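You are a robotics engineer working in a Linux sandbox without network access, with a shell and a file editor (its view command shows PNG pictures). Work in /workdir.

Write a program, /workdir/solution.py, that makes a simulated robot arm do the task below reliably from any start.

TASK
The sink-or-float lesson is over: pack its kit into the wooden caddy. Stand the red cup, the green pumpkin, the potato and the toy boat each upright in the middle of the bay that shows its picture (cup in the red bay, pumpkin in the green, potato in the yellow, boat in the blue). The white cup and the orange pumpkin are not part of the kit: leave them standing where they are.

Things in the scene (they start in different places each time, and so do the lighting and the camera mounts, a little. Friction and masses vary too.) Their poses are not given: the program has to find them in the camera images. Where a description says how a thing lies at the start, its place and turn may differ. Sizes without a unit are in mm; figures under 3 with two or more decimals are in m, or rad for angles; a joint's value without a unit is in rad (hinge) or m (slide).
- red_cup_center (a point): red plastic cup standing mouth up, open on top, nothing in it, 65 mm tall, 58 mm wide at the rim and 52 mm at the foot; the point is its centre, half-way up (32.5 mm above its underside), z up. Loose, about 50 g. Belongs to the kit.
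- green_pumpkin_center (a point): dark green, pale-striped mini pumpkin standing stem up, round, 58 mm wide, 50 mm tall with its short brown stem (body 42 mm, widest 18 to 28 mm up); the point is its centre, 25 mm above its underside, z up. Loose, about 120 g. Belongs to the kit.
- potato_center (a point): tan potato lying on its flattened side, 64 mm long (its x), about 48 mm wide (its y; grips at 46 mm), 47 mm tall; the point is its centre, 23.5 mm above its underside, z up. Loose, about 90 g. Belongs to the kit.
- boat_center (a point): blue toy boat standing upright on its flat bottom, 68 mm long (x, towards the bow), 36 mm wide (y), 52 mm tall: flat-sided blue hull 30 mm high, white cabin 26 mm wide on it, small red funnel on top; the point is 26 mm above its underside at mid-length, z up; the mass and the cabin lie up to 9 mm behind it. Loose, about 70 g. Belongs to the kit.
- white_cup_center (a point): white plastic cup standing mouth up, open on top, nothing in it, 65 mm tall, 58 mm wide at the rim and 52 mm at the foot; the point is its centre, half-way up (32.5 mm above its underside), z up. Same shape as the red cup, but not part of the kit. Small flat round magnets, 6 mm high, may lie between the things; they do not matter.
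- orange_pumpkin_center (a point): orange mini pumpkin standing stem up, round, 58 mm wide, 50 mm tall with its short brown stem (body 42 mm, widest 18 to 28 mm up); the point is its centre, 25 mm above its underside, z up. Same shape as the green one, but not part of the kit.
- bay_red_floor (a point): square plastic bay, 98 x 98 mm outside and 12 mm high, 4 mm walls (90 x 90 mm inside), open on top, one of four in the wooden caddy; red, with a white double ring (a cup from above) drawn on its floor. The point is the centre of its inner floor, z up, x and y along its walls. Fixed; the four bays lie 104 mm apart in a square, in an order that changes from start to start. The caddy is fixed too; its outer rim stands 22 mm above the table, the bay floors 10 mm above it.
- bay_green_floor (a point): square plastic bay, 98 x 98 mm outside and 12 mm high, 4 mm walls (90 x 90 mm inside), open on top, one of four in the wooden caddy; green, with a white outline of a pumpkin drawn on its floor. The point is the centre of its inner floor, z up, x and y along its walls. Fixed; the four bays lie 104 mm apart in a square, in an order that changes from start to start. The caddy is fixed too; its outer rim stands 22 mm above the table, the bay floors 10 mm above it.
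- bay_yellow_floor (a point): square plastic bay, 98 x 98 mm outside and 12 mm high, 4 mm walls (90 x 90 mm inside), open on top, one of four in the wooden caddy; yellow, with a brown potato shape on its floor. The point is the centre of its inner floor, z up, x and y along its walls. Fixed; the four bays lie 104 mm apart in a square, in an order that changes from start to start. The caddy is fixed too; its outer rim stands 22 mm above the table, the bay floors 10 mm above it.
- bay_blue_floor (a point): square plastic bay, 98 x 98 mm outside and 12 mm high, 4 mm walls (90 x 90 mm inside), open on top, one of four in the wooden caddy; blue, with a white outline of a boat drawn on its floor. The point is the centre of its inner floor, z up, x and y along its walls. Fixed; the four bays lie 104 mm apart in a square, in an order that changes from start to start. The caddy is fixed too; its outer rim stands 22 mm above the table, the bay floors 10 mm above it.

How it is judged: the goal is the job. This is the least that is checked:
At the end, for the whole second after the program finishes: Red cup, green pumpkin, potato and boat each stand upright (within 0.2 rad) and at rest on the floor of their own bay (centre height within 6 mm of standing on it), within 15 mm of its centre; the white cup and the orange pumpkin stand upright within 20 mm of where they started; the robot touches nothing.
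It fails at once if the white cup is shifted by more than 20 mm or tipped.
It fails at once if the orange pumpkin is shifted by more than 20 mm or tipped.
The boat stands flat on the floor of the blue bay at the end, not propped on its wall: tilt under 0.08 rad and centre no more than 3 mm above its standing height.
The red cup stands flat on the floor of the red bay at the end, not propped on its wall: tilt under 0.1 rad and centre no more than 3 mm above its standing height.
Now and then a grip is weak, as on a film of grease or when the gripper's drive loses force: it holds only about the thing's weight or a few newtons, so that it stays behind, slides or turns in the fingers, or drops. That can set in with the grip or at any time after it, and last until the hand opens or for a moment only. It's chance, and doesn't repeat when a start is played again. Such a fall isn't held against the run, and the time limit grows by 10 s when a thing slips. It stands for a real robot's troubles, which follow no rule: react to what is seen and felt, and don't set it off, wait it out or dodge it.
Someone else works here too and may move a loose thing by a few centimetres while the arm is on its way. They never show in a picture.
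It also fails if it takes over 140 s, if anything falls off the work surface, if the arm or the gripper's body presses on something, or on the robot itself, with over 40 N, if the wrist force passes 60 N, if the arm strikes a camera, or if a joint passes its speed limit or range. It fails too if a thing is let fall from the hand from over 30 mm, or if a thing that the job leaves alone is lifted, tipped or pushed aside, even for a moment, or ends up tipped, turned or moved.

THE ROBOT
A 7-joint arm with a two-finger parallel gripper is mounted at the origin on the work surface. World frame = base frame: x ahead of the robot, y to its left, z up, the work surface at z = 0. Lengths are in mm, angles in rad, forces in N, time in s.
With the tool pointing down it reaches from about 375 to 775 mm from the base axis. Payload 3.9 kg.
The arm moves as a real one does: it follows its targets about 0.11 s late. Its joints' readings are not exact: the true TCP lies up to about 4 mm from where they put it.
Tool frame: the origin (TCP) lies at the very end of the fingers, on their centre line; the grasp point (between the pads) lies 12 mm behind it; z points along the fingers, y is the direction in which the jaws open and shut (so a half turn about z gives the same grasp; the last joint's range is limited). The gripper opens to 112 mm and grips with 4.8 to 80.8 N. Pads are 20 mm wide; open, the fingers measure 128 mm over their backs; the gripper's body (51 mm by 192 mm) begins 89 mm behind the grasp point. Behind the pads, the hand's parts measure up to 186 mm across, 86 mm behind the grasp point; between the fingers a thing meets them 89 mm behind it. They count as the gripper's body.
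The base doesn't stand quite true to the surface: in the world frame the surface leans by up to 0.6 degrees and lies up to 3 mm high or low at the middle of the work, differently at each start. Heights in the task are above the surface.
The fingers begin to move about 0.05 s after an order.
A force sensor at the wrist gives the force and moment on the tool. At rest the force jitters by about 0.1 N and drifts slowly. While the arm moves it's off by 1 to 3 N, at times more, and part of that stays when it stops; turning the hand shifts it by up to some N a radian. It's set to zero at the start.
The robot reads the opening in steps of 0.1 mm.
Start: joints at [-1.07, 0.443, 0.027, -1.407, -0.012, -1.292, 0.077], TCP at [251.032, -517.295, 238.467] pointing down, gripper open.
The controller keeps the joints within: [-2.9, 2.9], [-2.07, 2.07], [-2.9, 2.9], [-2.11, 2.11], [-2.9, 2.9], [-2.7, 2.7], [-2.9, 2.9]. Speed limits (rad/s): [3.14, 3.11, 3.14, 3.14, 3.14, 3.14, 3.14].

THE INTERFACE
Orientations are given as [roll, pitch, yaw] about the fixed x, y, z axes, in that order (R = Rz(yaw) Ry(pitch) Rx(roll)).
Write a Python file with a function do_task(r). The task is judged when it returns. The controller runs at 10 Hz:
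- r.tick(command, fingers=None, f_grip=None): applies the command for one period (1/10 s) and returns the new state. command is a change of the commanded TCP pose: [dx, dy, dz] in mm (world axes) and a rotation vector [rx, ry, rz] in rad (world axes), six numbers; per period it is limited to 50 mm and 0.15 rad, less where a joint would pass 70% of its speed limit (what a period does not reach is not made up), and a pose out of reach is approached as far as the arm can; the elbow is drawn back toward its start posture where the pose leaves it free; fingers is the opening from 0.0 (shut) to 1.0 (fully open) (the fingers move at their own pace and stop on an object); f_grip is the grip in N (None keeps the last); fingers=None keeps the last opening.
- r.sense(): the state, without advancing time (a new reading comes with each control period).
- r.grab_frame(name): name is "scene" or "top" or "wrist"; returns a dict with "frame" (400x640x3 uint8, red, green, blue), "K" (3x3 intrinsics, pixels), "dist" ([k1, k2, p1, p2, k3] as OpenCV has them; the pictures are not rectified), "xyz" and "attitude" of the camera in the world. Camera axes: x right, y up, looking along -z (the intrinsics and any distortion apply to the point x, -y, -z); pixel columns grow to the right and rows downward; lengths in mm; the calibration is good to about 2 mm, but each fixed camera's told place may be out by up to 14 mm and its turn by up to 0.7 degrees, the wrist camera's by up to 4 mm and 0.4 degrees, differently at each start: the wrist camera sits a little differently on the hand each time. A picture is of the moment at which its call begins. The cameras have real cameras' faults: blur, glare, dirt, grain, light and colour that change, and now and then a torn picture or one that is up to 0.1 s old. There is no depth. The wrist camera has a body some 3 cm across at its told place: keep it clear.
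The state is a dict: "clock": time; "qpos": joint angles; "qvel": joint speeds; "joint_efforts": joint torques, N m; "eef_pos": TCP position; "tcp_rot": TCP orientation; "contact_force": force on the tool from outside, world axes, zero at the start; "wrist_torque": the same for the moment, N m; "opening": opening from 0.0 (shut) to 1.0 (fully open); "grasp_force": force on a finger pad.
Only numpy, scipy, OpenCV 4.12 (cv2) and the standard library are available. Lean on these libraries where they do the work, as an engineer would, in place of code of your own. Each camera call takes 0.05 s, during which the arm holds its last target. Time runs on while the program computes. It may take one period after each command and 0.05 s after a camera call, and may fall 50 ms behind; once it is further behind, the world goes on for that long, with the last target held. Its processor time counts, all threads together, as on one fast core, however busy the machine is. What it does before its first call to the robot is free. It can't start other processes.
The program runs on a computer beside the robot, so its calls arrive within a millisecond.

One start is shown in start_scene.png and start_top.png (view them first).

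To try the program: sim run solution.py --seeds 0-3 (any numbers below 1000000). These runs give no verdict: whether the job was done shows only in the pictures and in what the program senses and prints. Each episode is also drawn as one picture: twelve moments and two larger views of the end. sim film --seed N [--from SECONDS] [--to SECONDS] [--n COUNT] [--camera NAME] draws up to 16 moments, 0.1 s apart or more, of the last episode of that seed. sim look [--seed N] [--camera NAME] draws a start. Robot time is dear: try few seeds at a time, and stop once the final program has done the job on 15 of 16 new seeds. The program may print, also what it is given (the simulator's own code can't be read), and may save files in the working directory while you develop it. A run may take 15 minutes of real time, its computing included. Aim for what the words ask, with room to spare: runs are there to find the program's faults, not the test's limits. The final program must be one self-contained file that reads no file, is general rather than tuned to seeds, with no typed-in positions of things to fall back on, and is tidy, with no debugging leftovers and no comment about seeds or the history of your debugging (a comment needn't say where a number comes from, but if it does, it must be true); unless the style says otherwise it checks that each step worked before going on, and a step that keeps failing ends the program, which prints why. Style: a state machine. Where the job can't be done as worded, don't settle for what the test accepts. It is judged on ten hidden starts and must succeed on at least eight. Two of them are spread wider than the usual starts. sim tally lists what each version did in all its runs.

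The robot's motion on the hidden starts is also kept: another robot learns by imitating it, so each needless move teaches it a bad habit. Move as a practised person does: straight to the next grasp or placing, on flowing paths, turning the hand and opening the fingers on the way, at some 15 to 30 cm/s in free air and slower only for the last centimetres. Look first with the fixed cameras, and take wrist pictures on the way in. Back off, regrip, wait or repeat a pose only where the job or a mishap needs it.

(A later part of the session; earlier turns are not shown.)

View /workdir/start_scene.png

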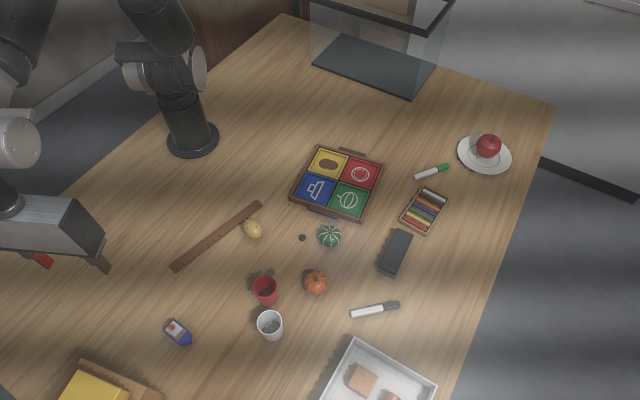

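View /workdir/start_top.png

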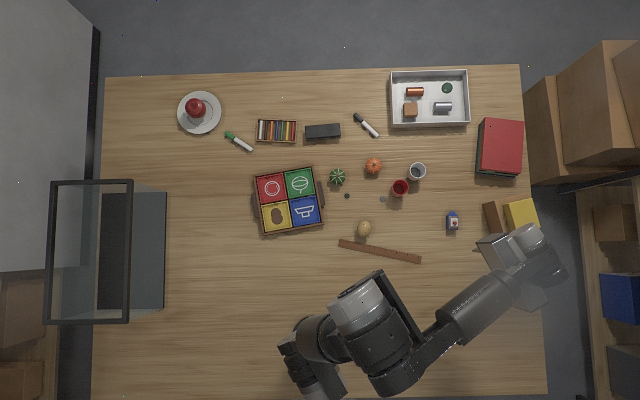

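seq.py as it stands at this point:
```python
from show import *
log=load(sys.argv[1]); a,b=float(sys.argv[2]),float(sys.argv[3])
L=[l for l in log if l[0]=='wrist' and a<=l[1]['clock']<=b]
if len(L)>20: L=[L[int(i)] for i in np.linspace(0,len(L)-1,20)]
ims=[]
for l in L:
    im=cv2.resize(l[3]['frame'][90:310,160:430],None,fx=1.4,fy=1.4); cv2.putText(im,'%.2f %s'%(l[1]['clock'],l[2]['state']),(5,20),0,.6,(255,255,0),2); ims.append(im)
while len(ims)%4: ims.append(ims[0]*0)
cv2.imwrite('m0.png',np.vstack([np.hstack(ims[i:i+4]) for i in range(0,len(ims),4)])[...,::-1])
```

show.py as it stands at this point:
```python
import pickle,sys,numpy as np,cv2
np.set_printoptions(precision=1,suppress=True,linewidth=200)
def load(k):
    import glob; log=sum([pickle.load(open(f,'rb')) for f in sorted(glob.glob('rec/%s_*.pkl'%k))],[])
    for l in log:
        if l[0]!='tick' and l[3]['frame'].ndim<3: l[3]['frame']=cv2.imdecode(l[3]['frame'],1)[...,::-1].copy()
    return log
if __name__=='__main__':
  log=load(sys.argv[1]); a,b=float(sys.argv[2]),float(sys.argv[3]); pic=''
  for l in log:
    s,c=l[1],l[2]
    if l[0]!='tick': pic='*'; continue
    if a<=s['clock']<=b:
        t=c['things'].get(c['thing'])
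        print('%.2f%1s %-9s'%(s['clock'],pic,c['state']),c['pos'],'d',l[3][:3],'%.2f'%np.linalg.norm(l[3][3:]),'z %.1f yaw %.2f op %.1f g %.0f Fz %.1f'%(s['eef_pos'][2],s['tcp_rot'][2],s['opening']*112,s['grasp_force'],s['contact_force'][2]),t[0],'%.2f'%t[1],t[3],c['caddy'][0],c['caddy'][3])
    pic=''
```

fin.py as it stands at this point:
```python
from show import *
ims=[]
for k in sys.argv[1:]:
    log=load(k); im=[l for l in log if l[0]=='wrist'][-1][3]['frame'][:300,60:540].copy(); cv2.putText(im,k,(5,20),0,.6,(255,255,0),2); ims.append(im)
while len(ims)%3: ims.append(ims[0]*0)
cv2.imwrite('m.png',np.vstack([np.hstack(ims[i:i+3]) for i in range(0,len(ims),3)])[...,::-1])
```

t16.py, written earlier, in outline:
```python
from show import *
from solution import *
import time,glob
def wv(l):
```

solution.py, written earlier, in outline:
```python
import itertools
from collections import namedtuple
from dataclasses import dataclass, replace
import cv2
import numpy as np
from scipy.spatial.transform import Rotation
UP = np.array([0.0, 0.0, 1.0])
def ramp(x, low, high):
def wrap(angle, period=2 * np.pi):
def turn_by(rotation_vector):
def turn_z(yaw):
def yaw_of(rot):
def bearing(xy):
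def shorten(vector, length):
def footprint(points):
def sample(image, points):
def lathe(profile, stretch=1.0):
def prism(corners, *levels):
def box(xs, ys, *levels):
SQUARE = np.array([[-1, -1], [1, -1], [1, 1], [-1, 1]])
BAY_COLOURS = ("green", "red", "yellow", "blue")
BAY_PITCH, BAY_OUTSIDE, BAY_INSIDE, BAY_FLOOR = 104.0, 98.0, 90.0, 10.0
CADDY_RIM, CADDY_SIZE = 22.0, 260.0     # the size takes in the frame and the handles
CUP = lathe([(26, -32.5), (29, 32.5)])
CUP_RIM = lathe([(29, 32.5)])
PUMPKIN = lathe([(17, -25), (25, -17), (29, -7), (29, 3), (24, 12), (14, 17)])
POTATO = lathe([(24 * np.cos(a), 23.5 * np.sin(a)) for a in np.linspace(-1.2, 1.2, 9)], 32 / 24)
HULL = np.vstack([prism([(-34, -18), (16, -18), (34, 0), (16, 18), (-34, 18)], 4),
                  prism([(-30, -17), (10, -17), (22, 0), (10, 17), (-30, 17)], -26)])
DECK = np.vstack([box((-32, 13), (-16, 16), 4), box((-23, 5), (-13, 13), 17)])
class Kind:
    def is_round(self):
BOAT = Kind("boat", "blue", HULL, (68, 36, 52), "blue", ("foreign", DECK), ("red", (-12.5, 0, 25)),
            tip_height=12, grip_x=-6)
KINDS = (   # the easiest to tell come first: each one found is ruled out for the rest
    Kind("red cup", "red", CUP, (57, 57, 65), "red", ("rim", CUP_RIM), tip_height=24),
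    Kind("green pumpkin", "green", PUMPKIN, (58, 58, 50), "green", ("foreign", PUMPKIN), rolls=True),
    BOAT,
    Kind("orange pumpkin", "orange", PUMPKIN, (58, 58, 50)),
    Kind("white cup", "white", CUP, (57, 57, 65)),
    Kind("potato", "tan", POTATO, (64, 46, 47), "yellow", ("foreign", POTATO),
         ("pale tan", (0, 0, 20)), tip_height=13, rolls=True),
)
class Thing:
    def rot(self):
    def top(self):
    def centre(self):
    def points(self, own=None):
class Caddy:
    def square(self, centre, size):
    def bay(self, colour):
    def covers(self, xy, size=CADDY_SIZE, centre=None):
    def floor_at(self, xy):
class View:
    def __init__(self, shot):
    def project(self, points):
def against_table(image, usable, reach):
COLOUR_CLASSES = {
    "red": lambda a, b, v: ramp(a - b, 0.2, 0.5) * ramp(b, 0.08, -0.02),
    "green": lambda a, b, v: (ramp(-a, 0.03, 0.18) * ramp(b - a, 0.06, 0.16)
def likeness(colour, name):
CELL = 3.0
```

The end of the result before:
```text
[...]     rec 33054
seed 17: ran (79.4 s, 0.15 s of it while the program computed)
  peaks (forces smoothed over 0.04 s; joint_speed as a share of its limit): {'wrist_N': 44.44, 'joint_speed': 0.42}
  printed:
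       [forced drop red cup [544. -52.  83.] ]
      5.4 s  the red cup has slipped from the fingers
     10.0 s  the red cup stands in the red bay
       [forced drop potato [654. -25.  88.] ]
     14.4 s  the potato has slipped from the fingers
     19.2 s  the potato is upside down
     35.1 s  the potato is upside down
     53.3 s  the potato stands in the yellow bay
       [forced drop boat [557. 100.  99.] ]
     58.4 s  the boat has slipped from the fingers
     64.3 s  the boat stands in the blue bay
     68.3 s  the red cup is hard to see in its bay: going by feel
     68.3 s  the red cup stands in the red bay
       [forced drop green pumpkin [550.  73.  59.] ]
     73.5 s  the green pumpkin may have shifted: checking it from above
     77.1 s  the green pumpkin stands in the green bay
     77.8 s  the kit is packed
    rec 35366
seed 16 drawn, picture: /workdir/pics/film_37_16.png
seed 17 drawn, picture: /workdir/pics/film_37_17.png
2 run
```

```bash
cd /workdir; python3 seq.py 33054 5 14; cp m0.png a.png; python3 seq.py 35366 18.5 52; sim film --seed 17 --from 20 --to 32 --n 16; python3 show.py 35366 0 80 | awk '{for(i=1;i<=NF;i++) if($i=="Fz" && ($(i+1)>20||$(i+1)<-20)) print}' | cut -c1-120; python3 show.py 35366 72 74| cut -c1-120; python3 fin.py 35366
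```

View /workdir/a.png

View /workdir/m0.png

View /workdir/pics/film_37_17.png

```text
picture: /workdir/pics/part_0_17.png
22.29  stand_up  [592.2 -72.1  15. ] d [0. 0. 0.] 0.00 z 14.5 yaw -0.66 op 59.8 g 14 Fz 20.7 [598.7 -77.1] 0.91 6 [606.1
53.14  set_down  [555.4 251.9  21. ] d [ 0.  0. -2.] 0.00 z 23.5 yaw -0.29 op 47.7 g 14 Fz 21.9 [599.1 -76.7] -0.29 9 [6
73.04  carry     [549.6 141.3  51.3] d [0. 0. 0.] 0.00 z 57.5 yaw -0.07 op 34.8 g 25 Fz 48.9 [ 567.4 -192.4] -1.25 7 [60
73.14  carry     [549.6 141.3  51.3] d [0. 0. 0.] 0.00 z 57.6 yaw -0.07 op 34.8 g 24 Fz 43.5 [ 567.4 -192.4] -1.25 7 [60
72.09  carry     [555.7  11.3  59. ] d [-1.7 30.  -0. ] 0.00 z 59.1 yaw -0.07 op 57.2 g 14 Fz -1.1 [ 567.4 -192.4] -1.25
72.24* carry     [554.3  41.2  59. ] d [-1.4 30.  -0. ] 0.00 z 59.4 yaw -0.07 op 57.2 g 14 Fz -1.2 [ 567.4 -192.4] -1.25
72.34  carry     [552.8  71.2  59. ] d [-1.4 30.  -0. ] 0.00 z 59.3 yaw -0.07 op 57.2 g 14 Fz -1.2 [ 567.4 -192.4] -1.25
72.49* carry     [551.6  99.7  59. ] d [-1.2 28.5 -0. ] 0.00 z 59.3 yaw -0.07 op 57.2 g 14 Fz -1.9 [ 567.4 -192.4] -1.25
72.59  carry     [550.7 121.9  59. ] d [-0.9 22.2 -0. ] 0.00 z 61.1 yaw -0.08 op 59.3 g 0 Fz 1.2 [ 567.4 -192.4] -1.25 7
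72.69  carry     [550.2 132.4  59. ] d [-0.4 10.5  0. ] 0.00 z 62.9 yaw -0.07 op 60.9 g 0 Fz -0.3 [ 567.4 -192.4] -1.25 
72.79  carry     [550.2 132.4  59. ] d [0. 0. 0.] 0.00 z 62.5 yaw -0.07 op 58.4 g 0 Fz 1.1 [ 567.4 -192.4] -1.25 7 [605.
72.94* carry     [549.6 141.3  51.3] d [-0.6  9.  -7.7] 0.00 z 61.1 yaw -0.07 op 41.5 g 0 Fz 0.9 [ 567.4 -192.4] -1.25 7
73.04  carry     [549.6 141.3  51.3] d [0. 0. 0.] 0.00 z 57.5 yaw -0.07 op 34.8 g 25 Fz 48.9 [ 567.4 -192.4] -1.25 7 [60
73.14  carry     [549.6 141.3  51.3] d [0. 0. 0.] 0.00 z 57.6 yaw -0.07 op 34.8 g 24 Fz 43.5 [ 567.4 -192.4] -1.25 7 [60
73.24  release   [550.2 139.9  57.6] d [0.  0.  4.6] 0.00 z 57.0 yaw -0.07 op 37.6 g 0 Fz -1.0 [ 567.4 -192.4] -1.25 7 [
73.34  release   [550.2 139.9  57.6] d [0. 0. 0.] 0.00 z 56.8 yaw -0.07 op 48.3 g 0 Fz 0.1 [ 567.4 -192.4] -1.25 7 [604.
73.44  release   [550.2 139.9  57.6] d [0. 0. 0.] 0.00 z 56.7 yaw -0.07 op 60.6 g 0 Fz 0.1 [ 567.4 -192.4] -1.25 7 [604.
73.54  release   [550.2 139.9  57.6] d [0. 0. 0.] 0.00 z 56.4 yaw -0.07 op 67.1 g 0 Fz 0.4 [ 567.4 -192.4] -1.25 7 [604.
73.74* find      [550.2 139.9  70.6] d [ 0.  0. 13.] 0.00 z 55.7 yaw -0.07 op 68.0 g 0 Fz -0.8 [550.2 139.9] -1.25 7 [60
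73.84  find      [550.2 139.9  89.6] d [ 0.   0.  18.9] 0.00 z 62.7 yaw -0.07 op 68.0 g 0 Fz -2.2 [550.2 139.9] -1.25 7 
73.94  find      [550.2 139.9 102.5] d [ 0.   0.  12.9] 0.00 z 80.2 yaw -0.07 op 70.7 g 0 Fz 1.0 [550.2 139.9] -1.25 7 [
```

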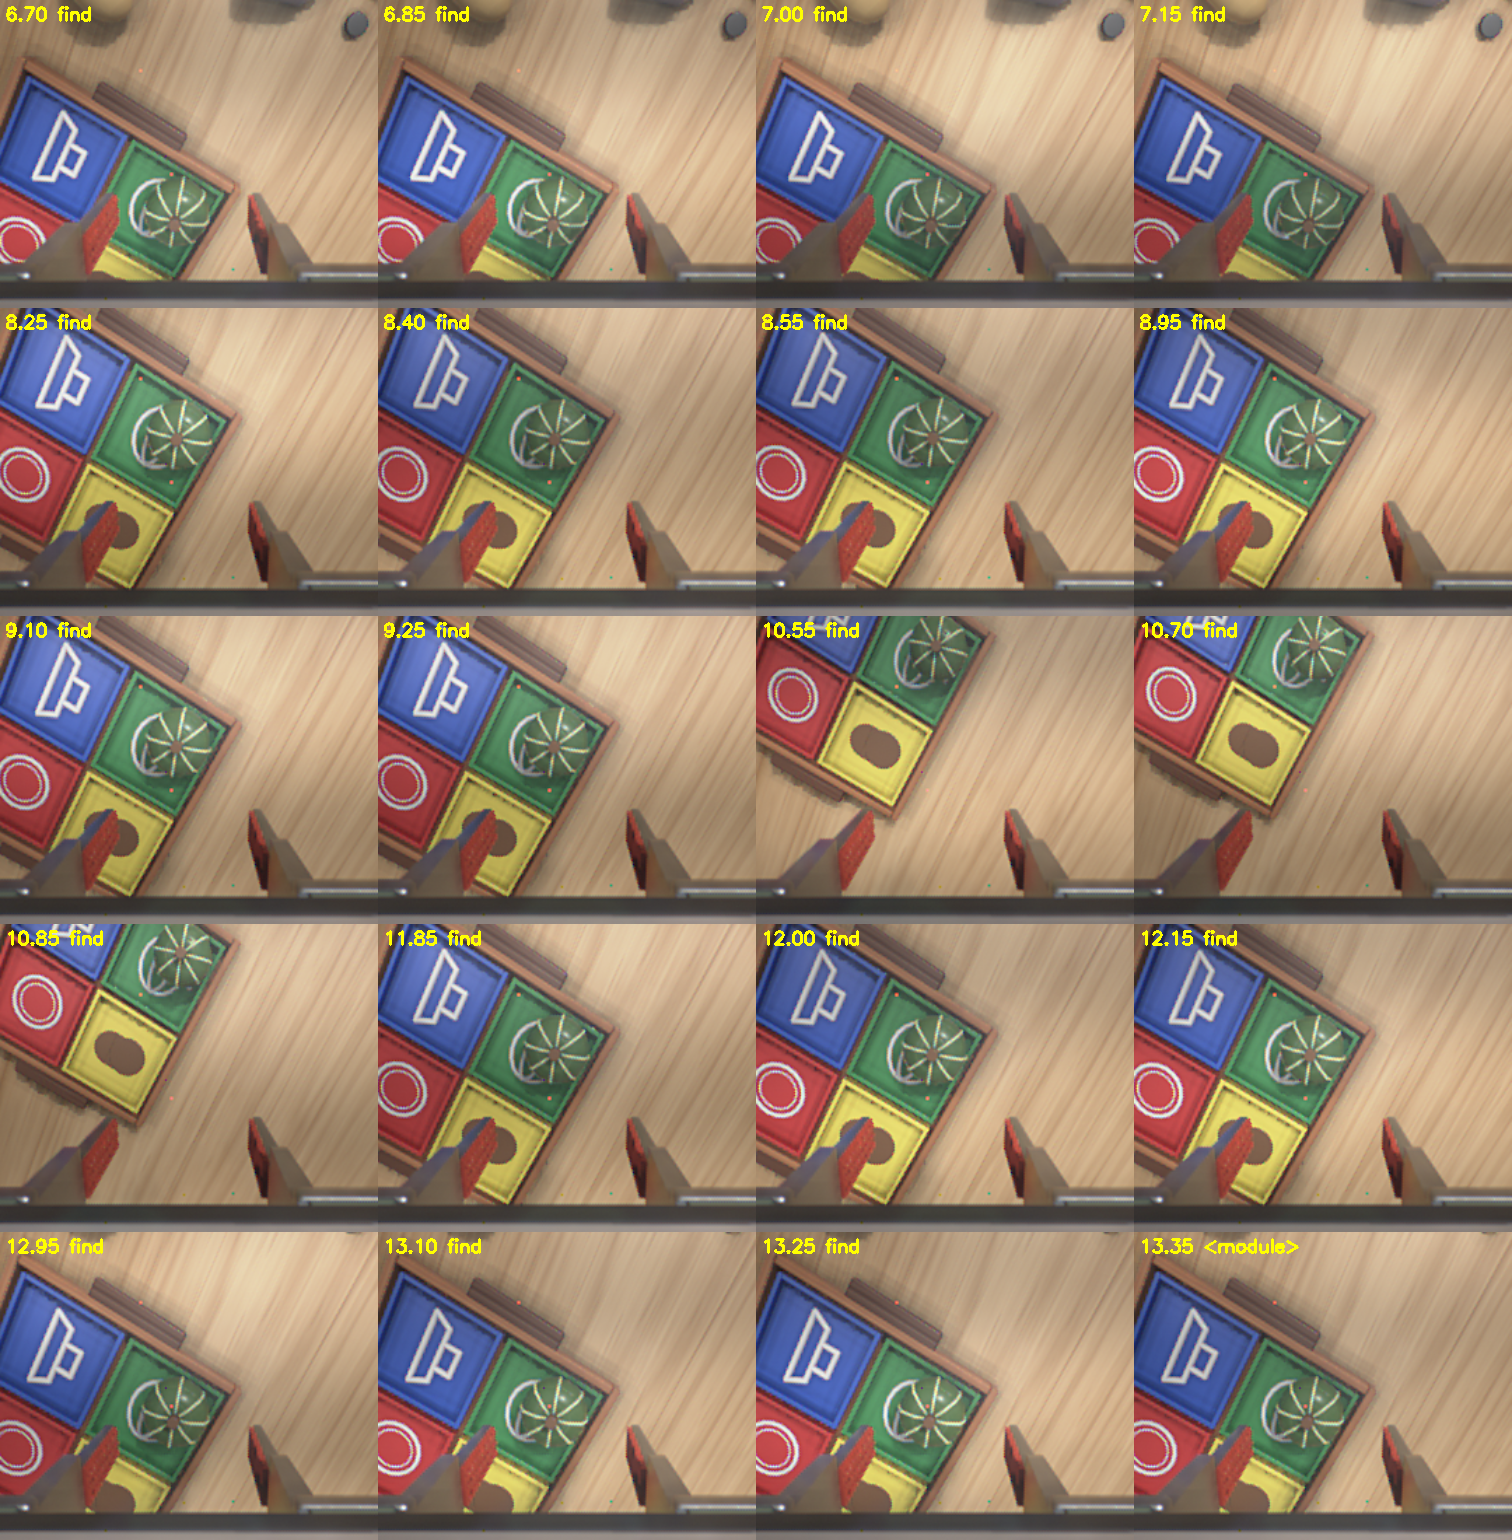

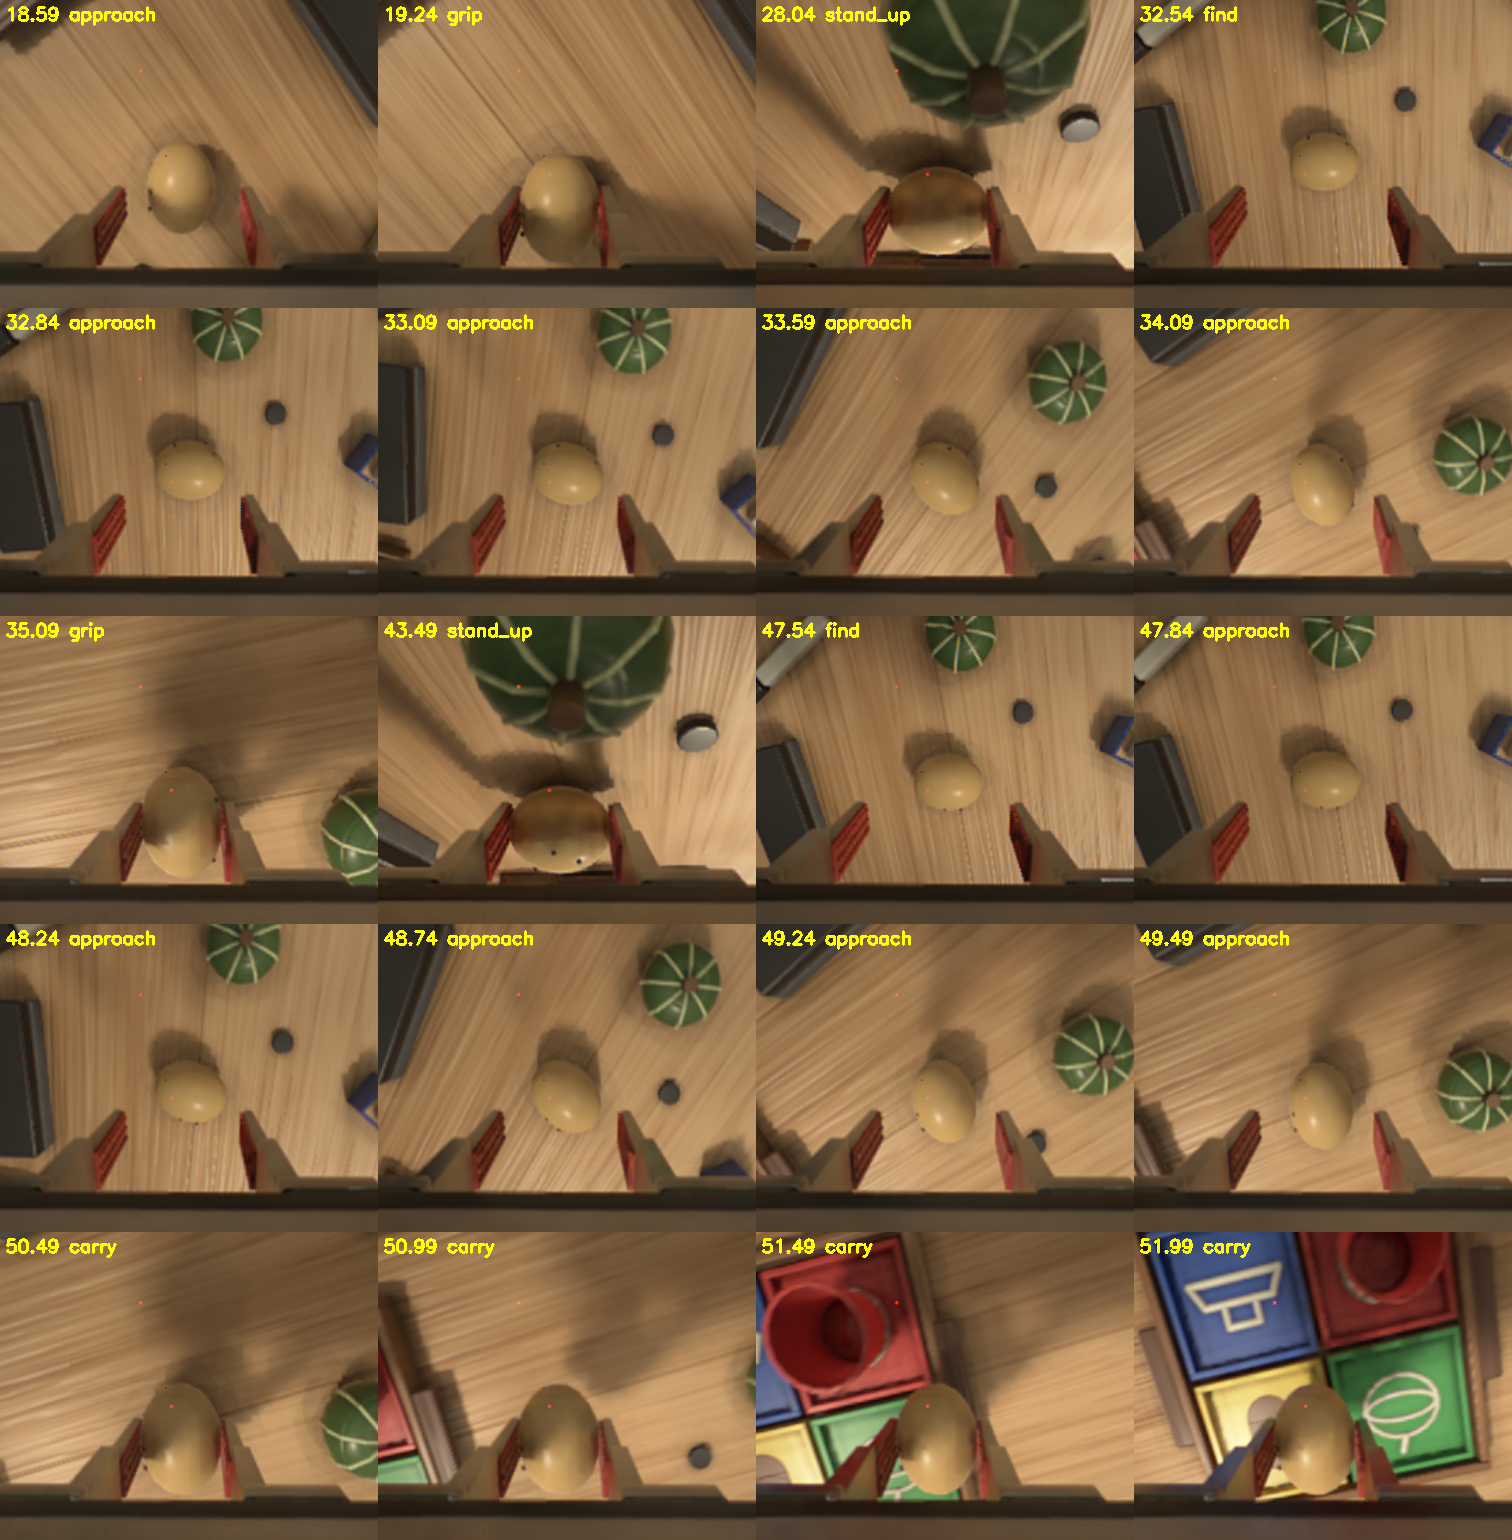

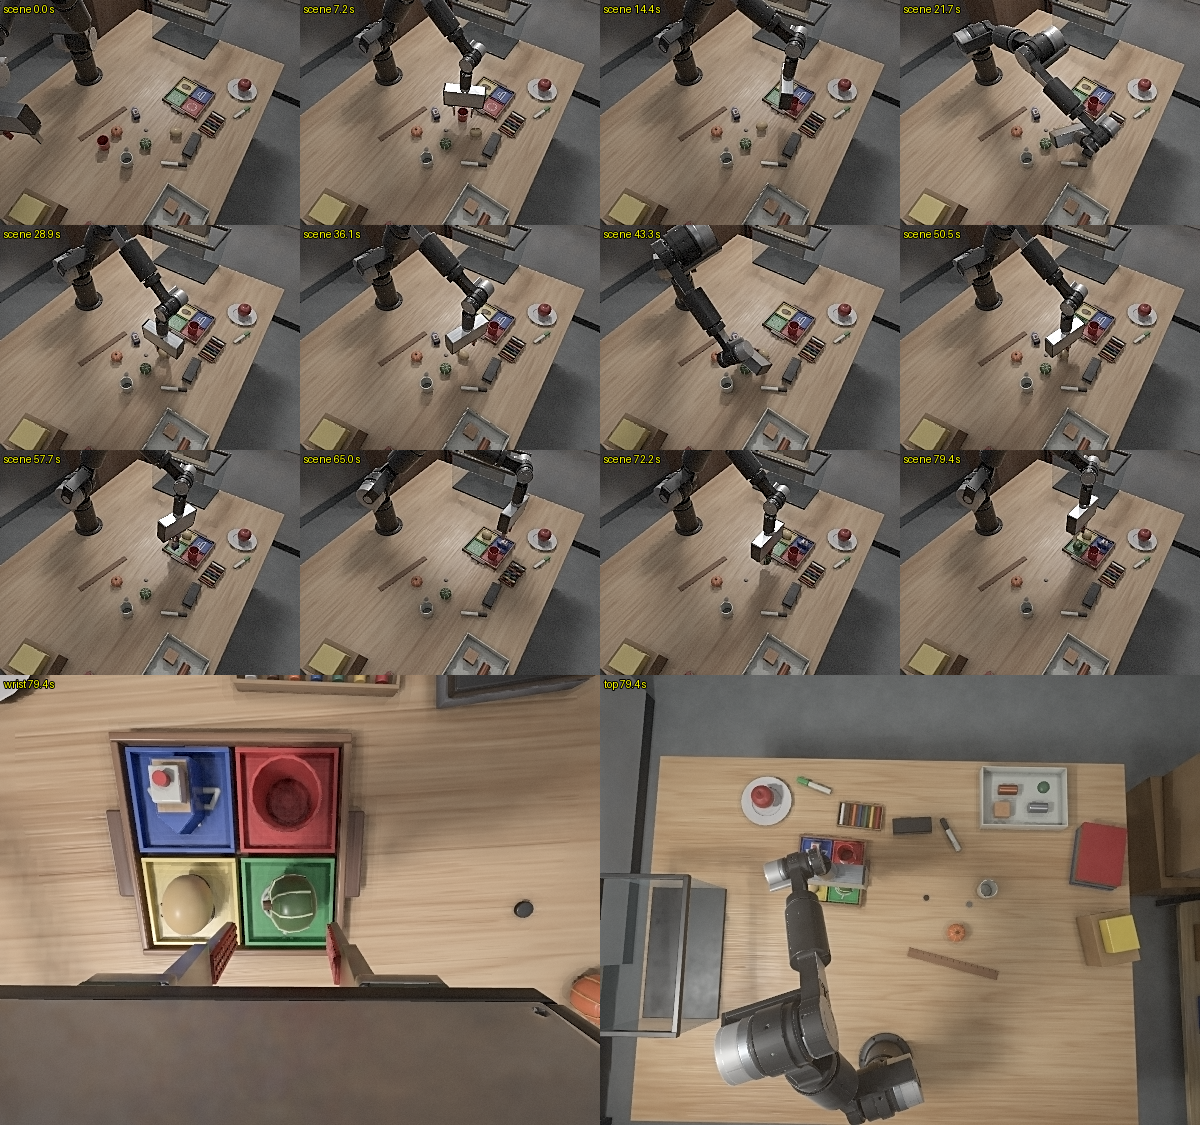

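```bash
cd /workdir; cat > t20.py <<'E'
from t16 import *
import solution as S
S.COLOUR_CLASSES['stem']=lambda a,b,v: ramp(a,-0.3,-0.12)*ramp(v,0.05,-0.15)*ramp(b,-0.25,-0.15)
STEM=lathe([(5,19),(4.5,25)])
for k in KEYS:
    log=load(k); W=[l for l in log if l[0]=='wrist' and 'things' in l[2]]; o=[];n=[]
    w=world(log,W[-1]); t=w.things[1]; t.xy=w.caddy.bay('green'); t.floor=10
    for l in W:
        if l[2]['state']=='carry' or l[1]['eef_pos'][2]<70: continue
        v=wv(l)
        if v.share_in_sight(t.points())<.95 or np.linalg.norm(v.place[:2]-t.xy)>130: continue
        s,sc=v.search('stem',t.points(STEM),shifts_within(42,6)); f,q=v.locate(replace(t,xy=t.xy+s[:2]),[(0,0)],shifts_within(12,4),('stem',STEM))
        (o if l[2]['things']['green pumpkin'][4] or l[2]['thing']=='green pumpkin' else n).append('%s%.2f'%((f.xy-t.xy).round(),q))
    print(k,*o[::max(len(o)//5,1)],'NEG',*n[:4])
for k in KEYS:
    log=load(k); o=[]
    for l in log:
        if l[0]=='wrist' and l[2].get('thing') in('potato',) and l[2]['state']=='grip':
            v=wv(l)
            for sz in ((40,48),(30,48),(26,52)):
                m=cv2.morphologyEx(v.brightness_at(np.array([2,0,-20.5]),(sz[0]+10,sz[1]+10)),cv2.MORPH_BLACKHAT,np.ones((7,7)))[5:-5,5:-5]; o.append('%.2f'%(np.percentile(m,99.5)-np.median(m)))
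            o.append('|')
    if o: print(k,*o)
E
python3 t20.py
```

```text
30746 [18. 31.]0.78 [ 1. -0.]0.99 [ 2. -5.]0.97 [ 1. -3.]1.00 [ 1. -2.]1.00 [2. 1.]0.99 NEG
32044 NEG
32953 [-34.  19.]0.55 NEG
33013 [-3. -4.]0.94 NEG
33054 [-19. -15.]0.95 [-19. -15.]0.96 [-19. -15.]0.96 [-20. -18.]0.93 [-19. -15.]0.96 [-19. -15.]0.95 NEG
33081 NEG
33262 NEG
33514 [-12.  36.]0.77 [-2. -4.]0.97 NEG
33569 [-1. -0.]0.94 [-2. -2.]0.97 NEG
34684 NEG
34826 NEG
35366 [ 7. 10.]0.91 [ 7. 11.]0.94 [ 7. 11.]0.87 [ 7. 10.]0.90 NEG [-12.  43.]0.79 [-3. 38.]0.78 [-18.  36.]0.82 [18. 13.]0.71
36001 [-1.  0.]0.90 NEG [-40.  -2.]0.60 [-37.  -7.]0.56
36574 NEG [ 3. 38.]0.63 [ 2. 38.]0.61
36691 [26. 38.]0.59 [24. 37.]0.55 [-48.   7.]0.67 [-43.  22.]0.54 NEG
37038 NEG
32044 0.29 0.34 0.34 |
32953 0.28 0.31 0.32 |
33081 0.32 0.37 0.37 |
33262 0.22 0.24 0.27 |
34684 0.39 0.29 0.29 |
35366 0.26 0.27 0.32 | 0.06 0.03 0.02 | 0.05 0.03 0.03 | 0.03 0.02 0.01 |
36574 0.29 0.31 0.32 |
37038 0.29 0.33 0.32 |
```

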